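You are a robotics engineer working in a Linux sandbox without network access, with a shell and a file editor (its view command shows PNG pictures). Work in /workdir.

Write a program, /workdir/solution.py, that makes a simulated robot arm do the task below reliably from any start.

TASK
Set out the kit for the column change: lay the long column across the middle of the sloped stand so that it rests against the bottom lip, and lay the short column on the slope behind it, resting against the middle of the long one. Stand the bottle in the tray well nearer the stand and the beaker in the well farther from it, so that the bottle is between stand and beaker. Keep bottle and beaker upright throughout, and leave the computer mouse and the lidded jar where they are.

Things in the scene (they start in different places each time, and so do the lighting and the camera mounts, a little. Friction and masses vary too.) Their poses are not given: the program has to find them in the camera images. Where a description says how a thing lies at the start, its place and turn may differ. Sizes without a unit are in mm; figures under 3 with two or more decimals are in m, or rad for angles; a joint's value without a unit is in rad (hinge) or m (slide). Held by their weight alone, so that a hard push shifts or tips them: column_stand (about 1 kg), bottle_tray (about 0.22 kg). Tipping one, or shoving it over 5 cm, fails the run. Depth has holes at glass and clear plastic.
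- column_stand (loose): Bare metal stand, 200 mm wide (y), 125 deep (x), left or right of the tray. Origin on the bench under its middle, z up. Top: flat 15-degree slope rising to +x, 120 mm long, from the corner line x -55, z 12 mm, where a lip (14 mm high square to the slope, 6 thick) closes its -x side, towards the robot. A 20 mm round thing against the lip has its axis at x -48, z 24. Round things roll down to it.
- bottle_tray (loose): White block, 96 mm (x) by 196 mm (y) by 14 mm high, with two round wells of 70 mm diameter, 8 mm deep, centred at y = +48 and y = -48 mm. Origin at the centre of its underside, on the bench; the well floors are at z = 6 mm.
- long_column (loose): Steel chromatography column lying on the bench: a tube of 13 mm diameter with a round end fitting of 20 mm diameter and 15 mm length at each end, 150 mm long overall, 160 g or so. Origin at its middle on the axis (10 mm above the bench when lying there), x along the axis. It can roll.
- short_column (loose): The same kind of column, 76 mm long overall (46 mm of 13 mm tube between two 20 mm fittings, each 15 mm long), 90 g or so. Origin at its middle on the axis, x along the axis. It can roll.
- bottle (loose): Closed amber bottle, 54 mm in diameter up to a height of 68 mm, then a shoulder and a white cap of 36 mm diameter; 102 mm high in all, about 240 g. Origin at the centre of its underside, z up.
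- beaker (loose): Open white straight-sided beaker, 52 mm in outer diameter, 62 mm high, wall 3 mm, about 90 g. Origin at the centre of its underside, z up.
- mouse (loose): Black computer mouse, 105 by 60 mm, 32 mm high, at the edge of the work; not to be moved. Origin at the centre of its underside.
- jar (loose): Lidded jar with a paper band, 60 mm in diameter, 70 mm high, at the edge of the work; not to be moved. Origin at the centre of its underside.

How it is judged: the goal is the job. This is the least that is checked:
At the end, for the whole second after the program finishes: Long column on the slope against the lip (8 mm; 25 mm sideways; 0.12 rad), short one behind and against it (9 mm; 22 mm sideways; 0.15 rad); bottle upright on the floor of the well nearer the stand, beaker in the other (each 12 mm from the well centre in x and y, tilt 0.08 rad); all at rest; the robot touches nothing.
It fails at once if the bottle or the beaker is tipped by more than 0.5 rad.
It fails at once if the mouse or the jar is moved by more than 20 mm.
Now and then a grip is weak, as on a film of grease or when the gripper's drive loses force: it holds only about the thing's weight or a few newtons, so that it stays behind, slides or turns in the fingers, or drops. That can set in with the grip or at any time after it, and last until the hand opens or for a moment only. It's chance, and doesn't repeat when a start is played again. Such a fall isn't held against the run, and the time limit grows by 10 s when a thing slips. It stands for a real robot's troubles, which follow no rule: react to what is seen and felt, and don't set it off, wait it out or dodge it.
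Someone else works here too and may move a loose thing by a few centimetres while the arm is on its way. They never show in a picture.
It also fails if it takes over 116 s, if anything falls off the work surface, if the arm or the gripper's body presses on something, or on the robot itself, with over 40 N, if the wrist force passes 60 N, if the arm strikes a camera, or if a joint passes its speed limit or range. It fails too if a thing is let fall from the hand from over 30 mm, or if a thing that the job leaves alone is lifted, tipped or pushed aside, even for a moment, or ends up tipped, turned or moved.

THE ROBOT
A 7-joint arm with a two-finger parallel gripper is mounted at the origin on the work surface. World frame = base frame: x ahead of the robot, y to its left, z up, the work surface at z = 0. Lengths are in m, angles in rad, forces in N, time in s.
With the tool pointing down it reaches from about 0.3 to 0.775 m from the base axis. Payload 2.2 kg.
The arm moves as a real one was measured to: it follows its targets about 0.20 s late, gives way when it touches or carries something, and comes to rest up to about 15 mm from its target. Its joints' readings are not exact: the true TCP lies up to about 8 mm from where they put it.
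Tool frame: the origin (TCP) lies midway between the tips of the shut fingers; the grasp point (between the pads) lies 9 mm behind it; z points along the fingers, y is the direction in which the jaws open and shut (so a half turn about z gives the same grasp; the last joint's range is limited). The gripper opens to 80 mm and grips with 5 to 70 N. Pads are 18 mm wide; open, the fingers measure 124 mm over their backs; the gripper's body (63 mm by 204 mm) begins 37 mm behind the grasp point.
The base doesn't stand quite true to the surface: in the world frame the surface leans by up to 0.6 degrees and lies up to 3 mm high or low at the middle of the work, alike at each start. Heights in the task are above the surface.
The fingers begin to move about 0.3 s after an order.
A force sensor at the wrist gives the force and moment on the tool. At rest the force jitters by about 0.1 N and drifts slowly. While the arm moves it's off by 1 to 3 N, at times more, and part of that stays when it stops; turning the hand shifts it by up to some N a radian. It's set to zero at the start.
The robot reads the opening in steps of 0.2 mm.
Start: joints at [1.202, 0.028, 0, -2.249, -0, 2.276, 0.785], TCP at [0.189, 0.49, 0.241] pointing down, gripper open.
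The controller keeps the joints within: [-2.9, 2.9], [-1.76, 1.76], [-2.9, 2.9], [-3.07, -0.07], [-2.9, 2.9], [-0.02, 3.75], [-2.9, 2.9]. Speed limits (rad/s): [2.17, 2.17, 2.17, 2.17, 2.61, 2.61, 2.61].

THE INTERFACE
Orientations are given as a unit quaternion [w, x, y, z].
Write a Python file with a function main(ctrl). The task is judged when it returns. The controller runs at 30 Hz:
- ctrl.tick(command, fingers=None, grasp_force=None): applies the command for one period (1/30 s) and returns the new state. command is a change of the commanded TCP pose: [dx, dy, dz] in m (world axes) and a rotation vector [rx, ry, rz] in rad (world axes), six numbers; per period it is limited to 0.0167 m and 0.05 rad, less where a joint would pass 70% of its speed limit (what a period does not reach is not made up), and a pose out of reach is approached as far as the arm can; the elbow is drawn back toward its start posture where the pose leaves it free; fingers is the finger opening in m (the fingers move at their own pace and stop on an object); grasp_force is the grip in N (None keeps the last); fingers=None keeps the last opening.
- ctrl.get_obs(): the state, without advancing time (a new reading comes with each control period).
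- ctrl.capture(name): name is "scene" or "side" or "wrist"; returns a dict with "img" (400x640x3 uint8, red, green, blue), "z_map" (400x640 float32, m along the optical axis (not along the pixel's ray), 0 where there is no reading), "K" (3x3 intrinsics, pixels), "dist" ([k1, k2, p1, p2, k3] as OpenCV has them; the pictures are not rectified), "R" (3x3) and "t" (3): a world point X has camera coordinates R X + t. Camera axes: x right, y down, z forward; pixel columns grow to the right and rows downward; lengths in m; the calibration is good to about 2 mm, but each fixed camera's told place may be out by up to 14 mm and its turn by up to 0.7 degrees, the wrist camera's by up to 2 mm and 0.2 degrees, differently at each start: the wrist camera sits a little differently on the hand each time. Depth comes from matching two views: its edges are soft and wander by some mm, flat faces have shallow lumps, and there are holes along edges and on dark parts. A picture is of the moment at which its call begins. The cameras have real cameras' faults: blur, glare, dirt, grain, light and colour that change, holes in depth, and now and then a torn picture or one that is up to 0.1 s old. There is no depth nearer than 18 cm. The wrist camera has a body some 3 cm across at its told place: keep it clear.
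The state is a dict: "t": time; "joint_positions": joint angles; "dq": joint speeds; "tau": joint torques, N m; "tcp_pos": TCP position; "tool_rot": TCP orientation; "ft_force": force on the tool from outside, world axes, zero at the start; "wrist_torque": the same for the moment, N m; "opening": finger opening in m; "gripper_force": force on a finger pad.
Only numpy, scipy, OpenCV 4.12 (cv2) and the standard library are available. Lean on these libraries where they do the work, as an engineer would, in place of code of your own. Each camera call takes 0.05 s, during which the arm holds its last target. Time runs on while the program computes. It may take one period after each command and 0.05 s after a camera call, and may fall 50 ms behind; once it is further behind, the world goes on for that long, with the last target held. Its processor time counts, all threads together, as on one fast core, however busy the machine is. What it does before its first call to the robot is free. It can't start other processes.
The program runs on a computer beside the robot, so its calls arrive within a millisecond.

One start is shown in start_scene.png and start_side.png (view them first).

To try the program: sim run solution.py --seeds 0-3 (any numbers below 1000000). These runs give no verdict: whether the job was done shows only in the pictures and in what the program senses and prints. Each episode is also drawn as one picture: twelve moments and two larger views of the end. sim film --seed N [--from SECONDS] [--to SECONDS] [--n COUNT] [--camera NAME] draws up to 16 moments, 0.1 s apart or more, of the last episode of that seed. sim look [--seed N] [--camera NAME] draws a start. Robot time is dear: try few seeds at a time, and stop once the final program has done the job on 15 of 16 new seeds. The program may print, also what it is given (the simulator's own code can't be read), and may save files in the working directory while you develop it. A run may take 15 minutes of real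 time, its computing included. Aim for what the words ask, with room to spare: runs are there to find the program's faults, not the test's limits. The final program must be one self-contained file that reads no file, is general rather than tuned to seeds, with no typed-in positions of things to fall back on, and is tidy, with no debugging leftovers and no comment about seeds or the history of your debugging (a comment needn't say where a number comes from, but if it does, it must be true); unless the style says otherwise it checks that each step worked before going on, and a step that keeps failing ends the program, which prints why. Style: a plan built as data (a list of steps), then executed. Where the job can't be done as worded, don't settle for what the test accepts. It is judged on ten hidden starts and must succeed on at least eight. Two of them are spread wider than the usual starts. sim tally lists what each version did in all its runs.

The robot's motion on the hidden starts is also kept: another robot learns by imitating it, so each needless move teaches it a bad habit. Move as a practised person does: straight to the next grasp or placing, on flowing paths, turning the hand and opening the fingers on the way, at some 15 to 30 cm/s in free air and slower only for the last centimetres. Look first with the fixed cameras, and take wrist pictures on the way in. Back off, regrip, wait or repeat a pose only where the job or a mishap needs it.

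View /workdir/start_scene.png

View /workdir/start_side.png

```bash
cd /workdir; ls -la; sim --help; sim run --help; sim film --help; sim look --help; nproc; python3 -c "import numpy,scipy,cv2,sys;print(sys.version,numpy.__version__,scipy.__version__,cv2.__version__)"; python3 -c "import matplotlib"
```

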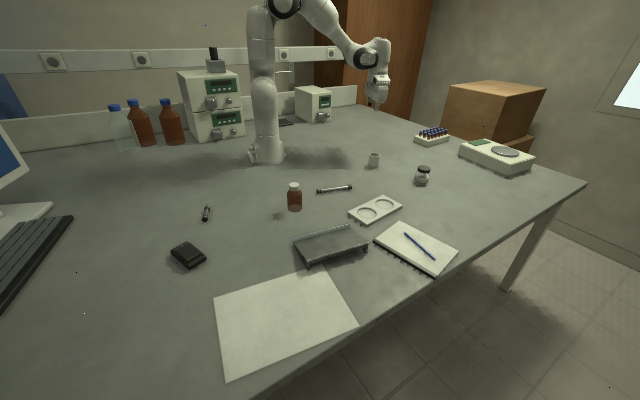

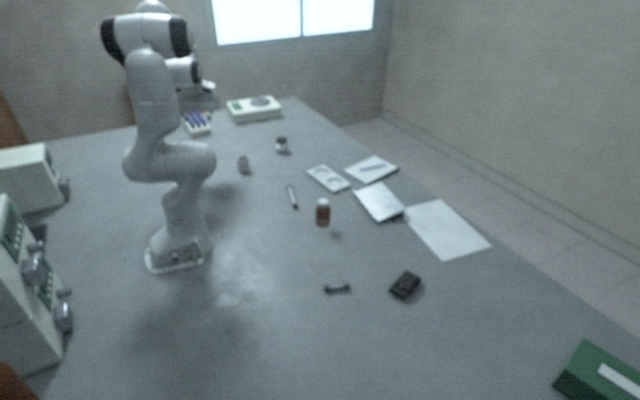

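```text
total 580
drwxr-xr-x  3 agent agent   4096 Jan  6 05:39 .
drwxr-xr-x 23 root  root    4096 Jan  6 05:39 ..
drwxr-xr-x  2 agent agent   4096 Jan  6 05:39 pics
-rw-r--r--  1 agent agent 285463 Jan  1  1970 start_scene.png
-rw-r--r--  1 agent agent 292707 Jan  1  1970 start_side.png
usage: sim [-h] {run,look,film,tally} ...

positional arguments:
  {run,look,film,tally}

options:
  -h, --help            show this help message and exit
usage: sim run [-h] [--seeds SEEDS] [--film] program

positional arguments:
  program

options:
  -h, --help     show this help message and exit
  --seeds SEEDS
  --film
usage: sim film [-h] [--seed SEED] [--from START] [--to STOP] [--n N]
                [--camera CAMERA]

options:
  -h, --help       show this help message and exit
  --seed SEED
  --from START
  --to STOP
  --n N
  --camera CAMERA
usage: sim look [-h] [--seed SEED] [--camera CAMERA]

options:
  -h, --help       show this help message and exit
  --seed SEED
  --camera CAMERA
4
3.13.15 (main, Aug  5 2026, 12:25:43) [GCC 15.3.0] 2.3.5 1.16.1 4.12.0
Traceback (most recent call last):
  File "<string>", line 1, in <module>
    import matplotlib
ModuleNotFoundError: No module named 'matplotlib'
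```

```bash
cd /workdir; cat > viz.py <<'E'
import numpy as np, cv2, pickle, glob
def cloud(c):
    H,W=c['z_map'].shape
    uv=np.stack(np.meshgrid(np.arange(W),np.arange(H)),-1).astype(np.float32)
    n=cv2.undistortPoints(uv.reshape(-1,1,2),c['K'],c['dist']).reshape(H,W,2)
    P=np.dstack([n,np.ones((H,W))])*c['z_map'][...,None]
    return (P-c['t'])@c['R']
def hmap(c,lo=-.02,hi=.08):
    P=cloud(c); h=np.clip((P[...,2]-lo)/(hi-lo),0,1)
    im=cv2.applyColorMap((h*255).astype(np.uint8),cv2.COLORMAP_TURBO); im[c['z_map']==0]=0
    return im
def ortho(c,z=0,res=.001,x=(0.1,.9),y=(-.6,.6)):
    X,Y=np.meshgrid(np.arange(x[1],x[0],-res),np.arange(y[1],y[0],-res),indexing='ij')
    P=np.stack([X,Y,np.full_like(X,z)],-1).reshape(-1,3)
    uv,_=cv2.projectPoints(P,cv2.Rodrigues(c['R'])[0],c['t'],c['K'],c['dist'])
    uv=uv.reshape(X.shape+(2,)).astype(np.float32)
    return cv2.remap(c['img'][...,::-1],uv[...,0],uv[...,1],cv2.INTER_CUBIC)
E
cat > v0.py <<'E'
from viz import *
d=pickle.load(open(sorted(glob.glob('data/p0*'))[0],'rb'))
rows=[np.hstack([d[n][0]['img'][...,::-1],hmap(d[n][0])]) for n in ['scene','side','wrist']]
cv2.imwrite('pics/a.png',np.vstack(rows))
cv2.imwrite('pics/b.png',np.vstack([ortho(d[n][0]) for n in ['scene','side']]))
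E
python3 v0.py; for s in 1 2 3 4 5 6; do sim look --seed $s; done; ls pics
```

View /workdir/pics/a.png

View /workdir/pics/b.png

```text
picture: /workdir/pics/look_1.png
picture: /workdir/pics/look_2.png
picture: /workdir/pics/look_3.png
picture: /workdir/pics/look_4.png
picture: /workdir/pics/look_5.png
picture: /workdir/pics/look_6.png
a.png
b.png
look_1.png
look_2.png
look_3.png
look_4.png
look_5.png
look_6.png
```

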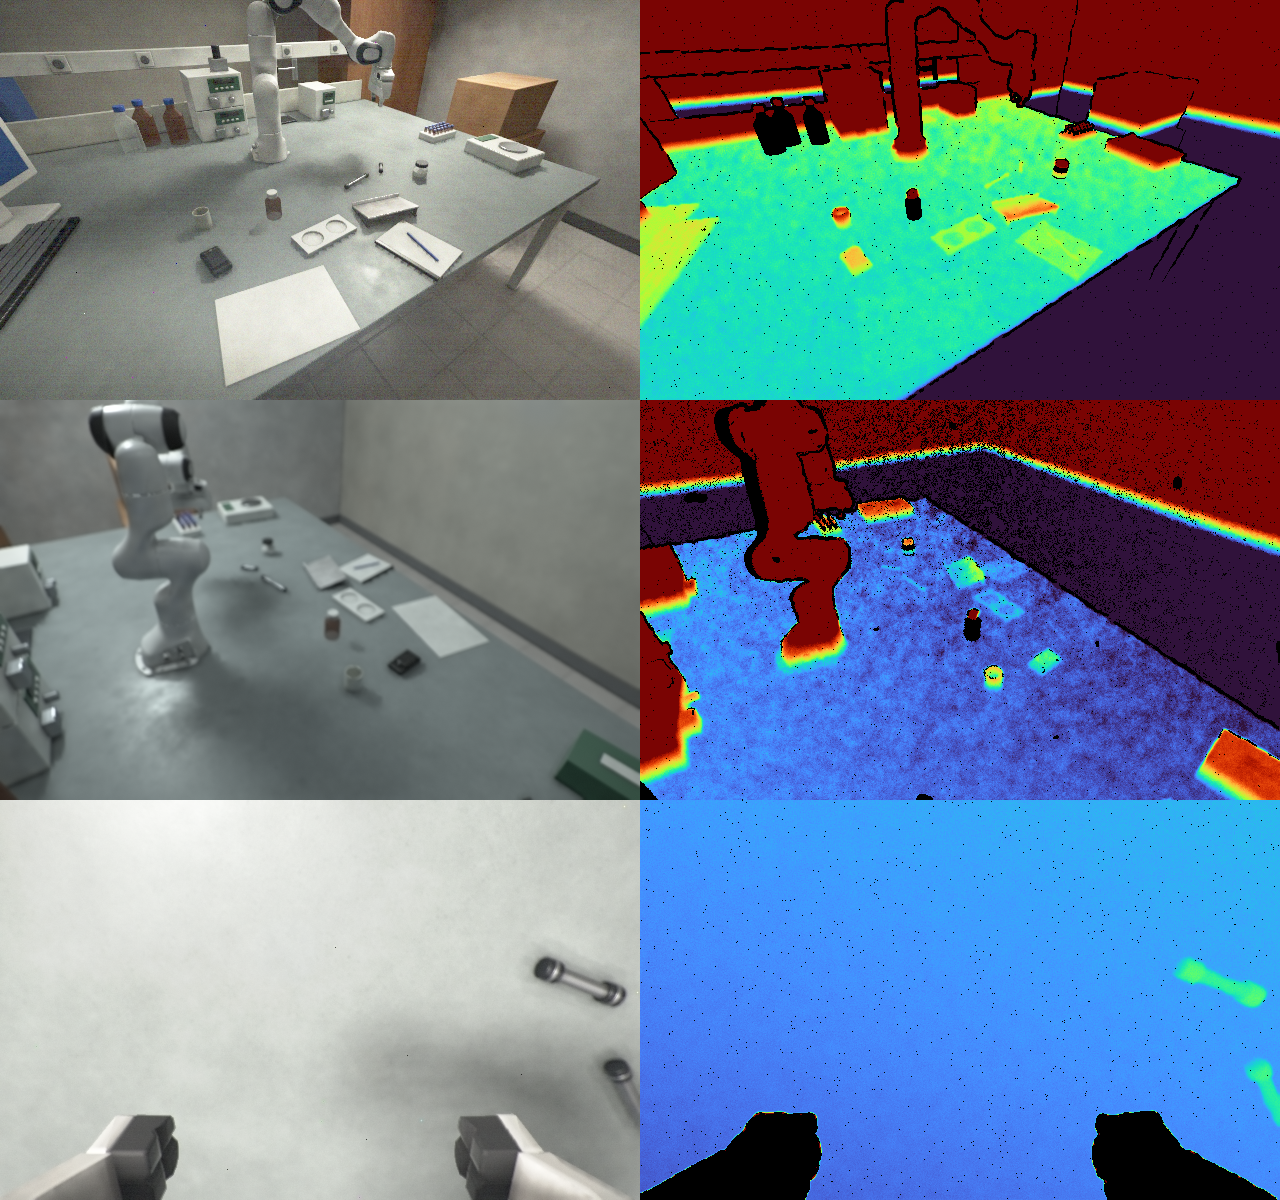

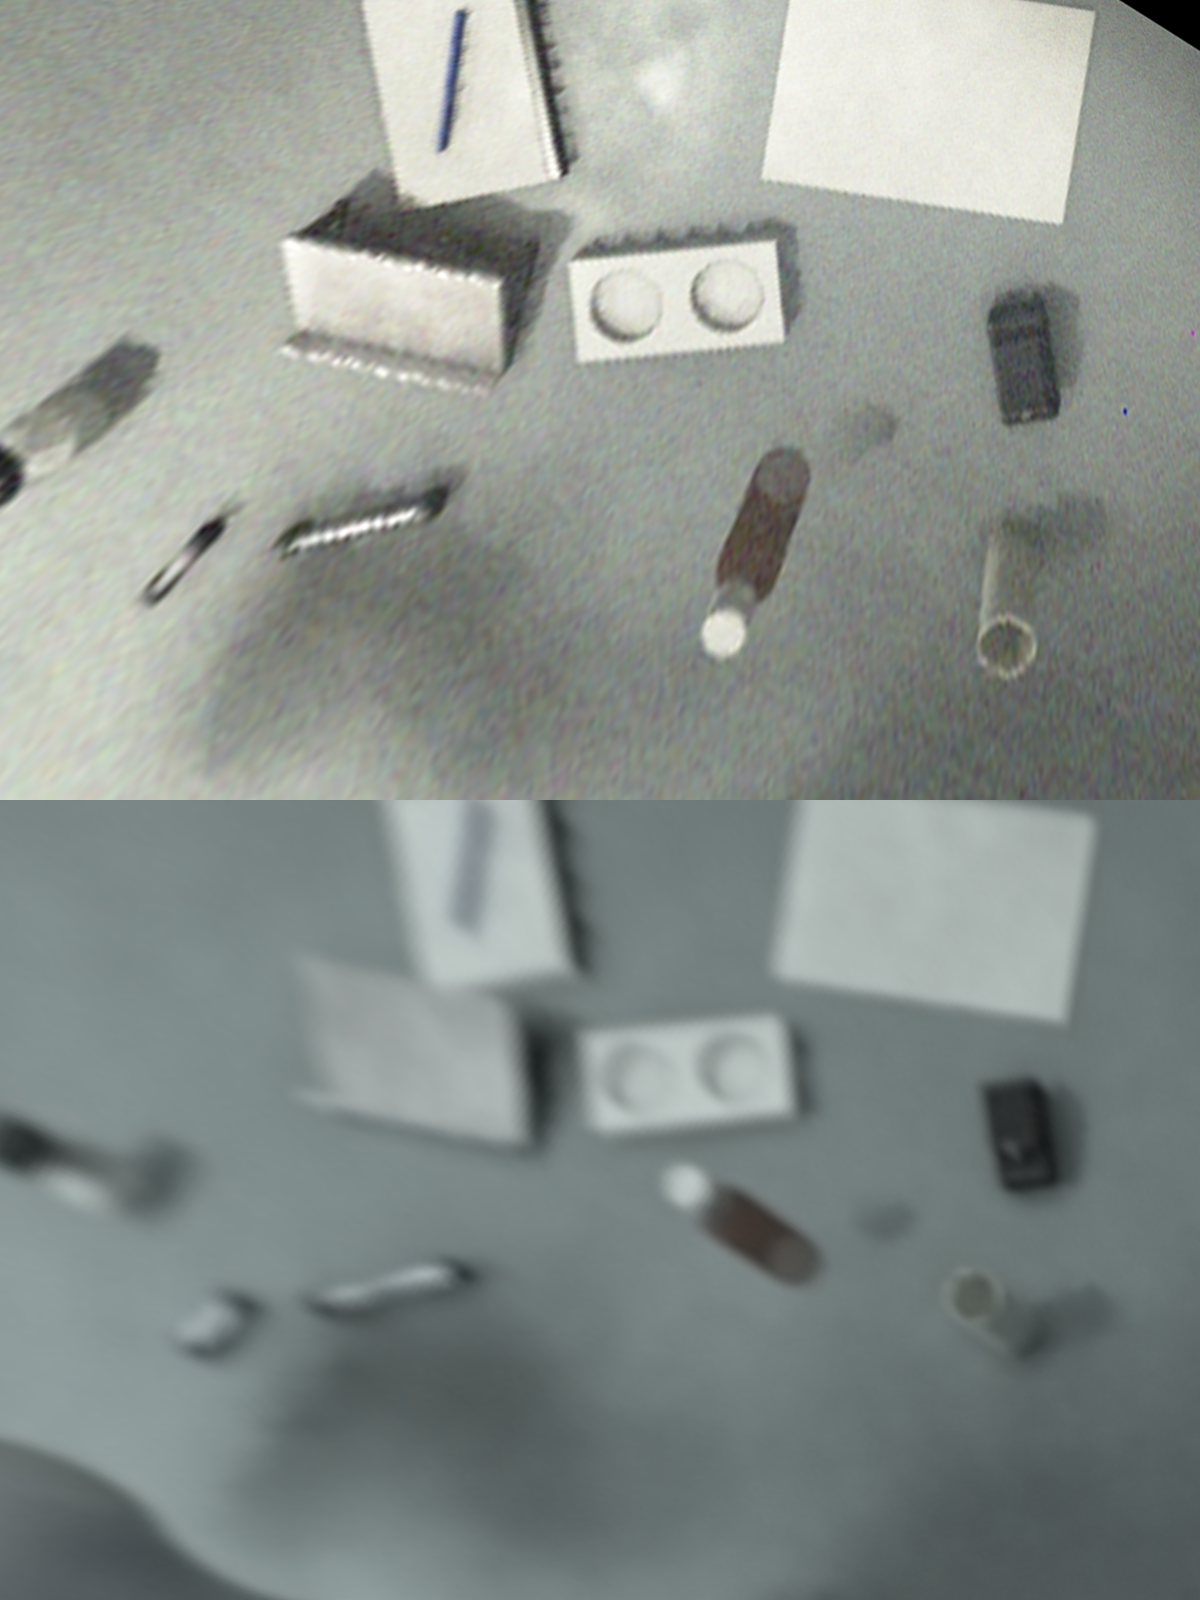

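```bash
cd /workdir; python3 -c "
import cv2,numpy as np
ims=[cv2.imread('pics/look_%d.png'%i) for i in range(1,7)]
print(ims[0].shape)
cv2.imwrite('pics/a.png',np.vstack([np.hstack(ims[i:i+2]) for i in (0,2,4)]))"
```

View /workdir/pics/a.png

```text
(400, 640, 3)
```

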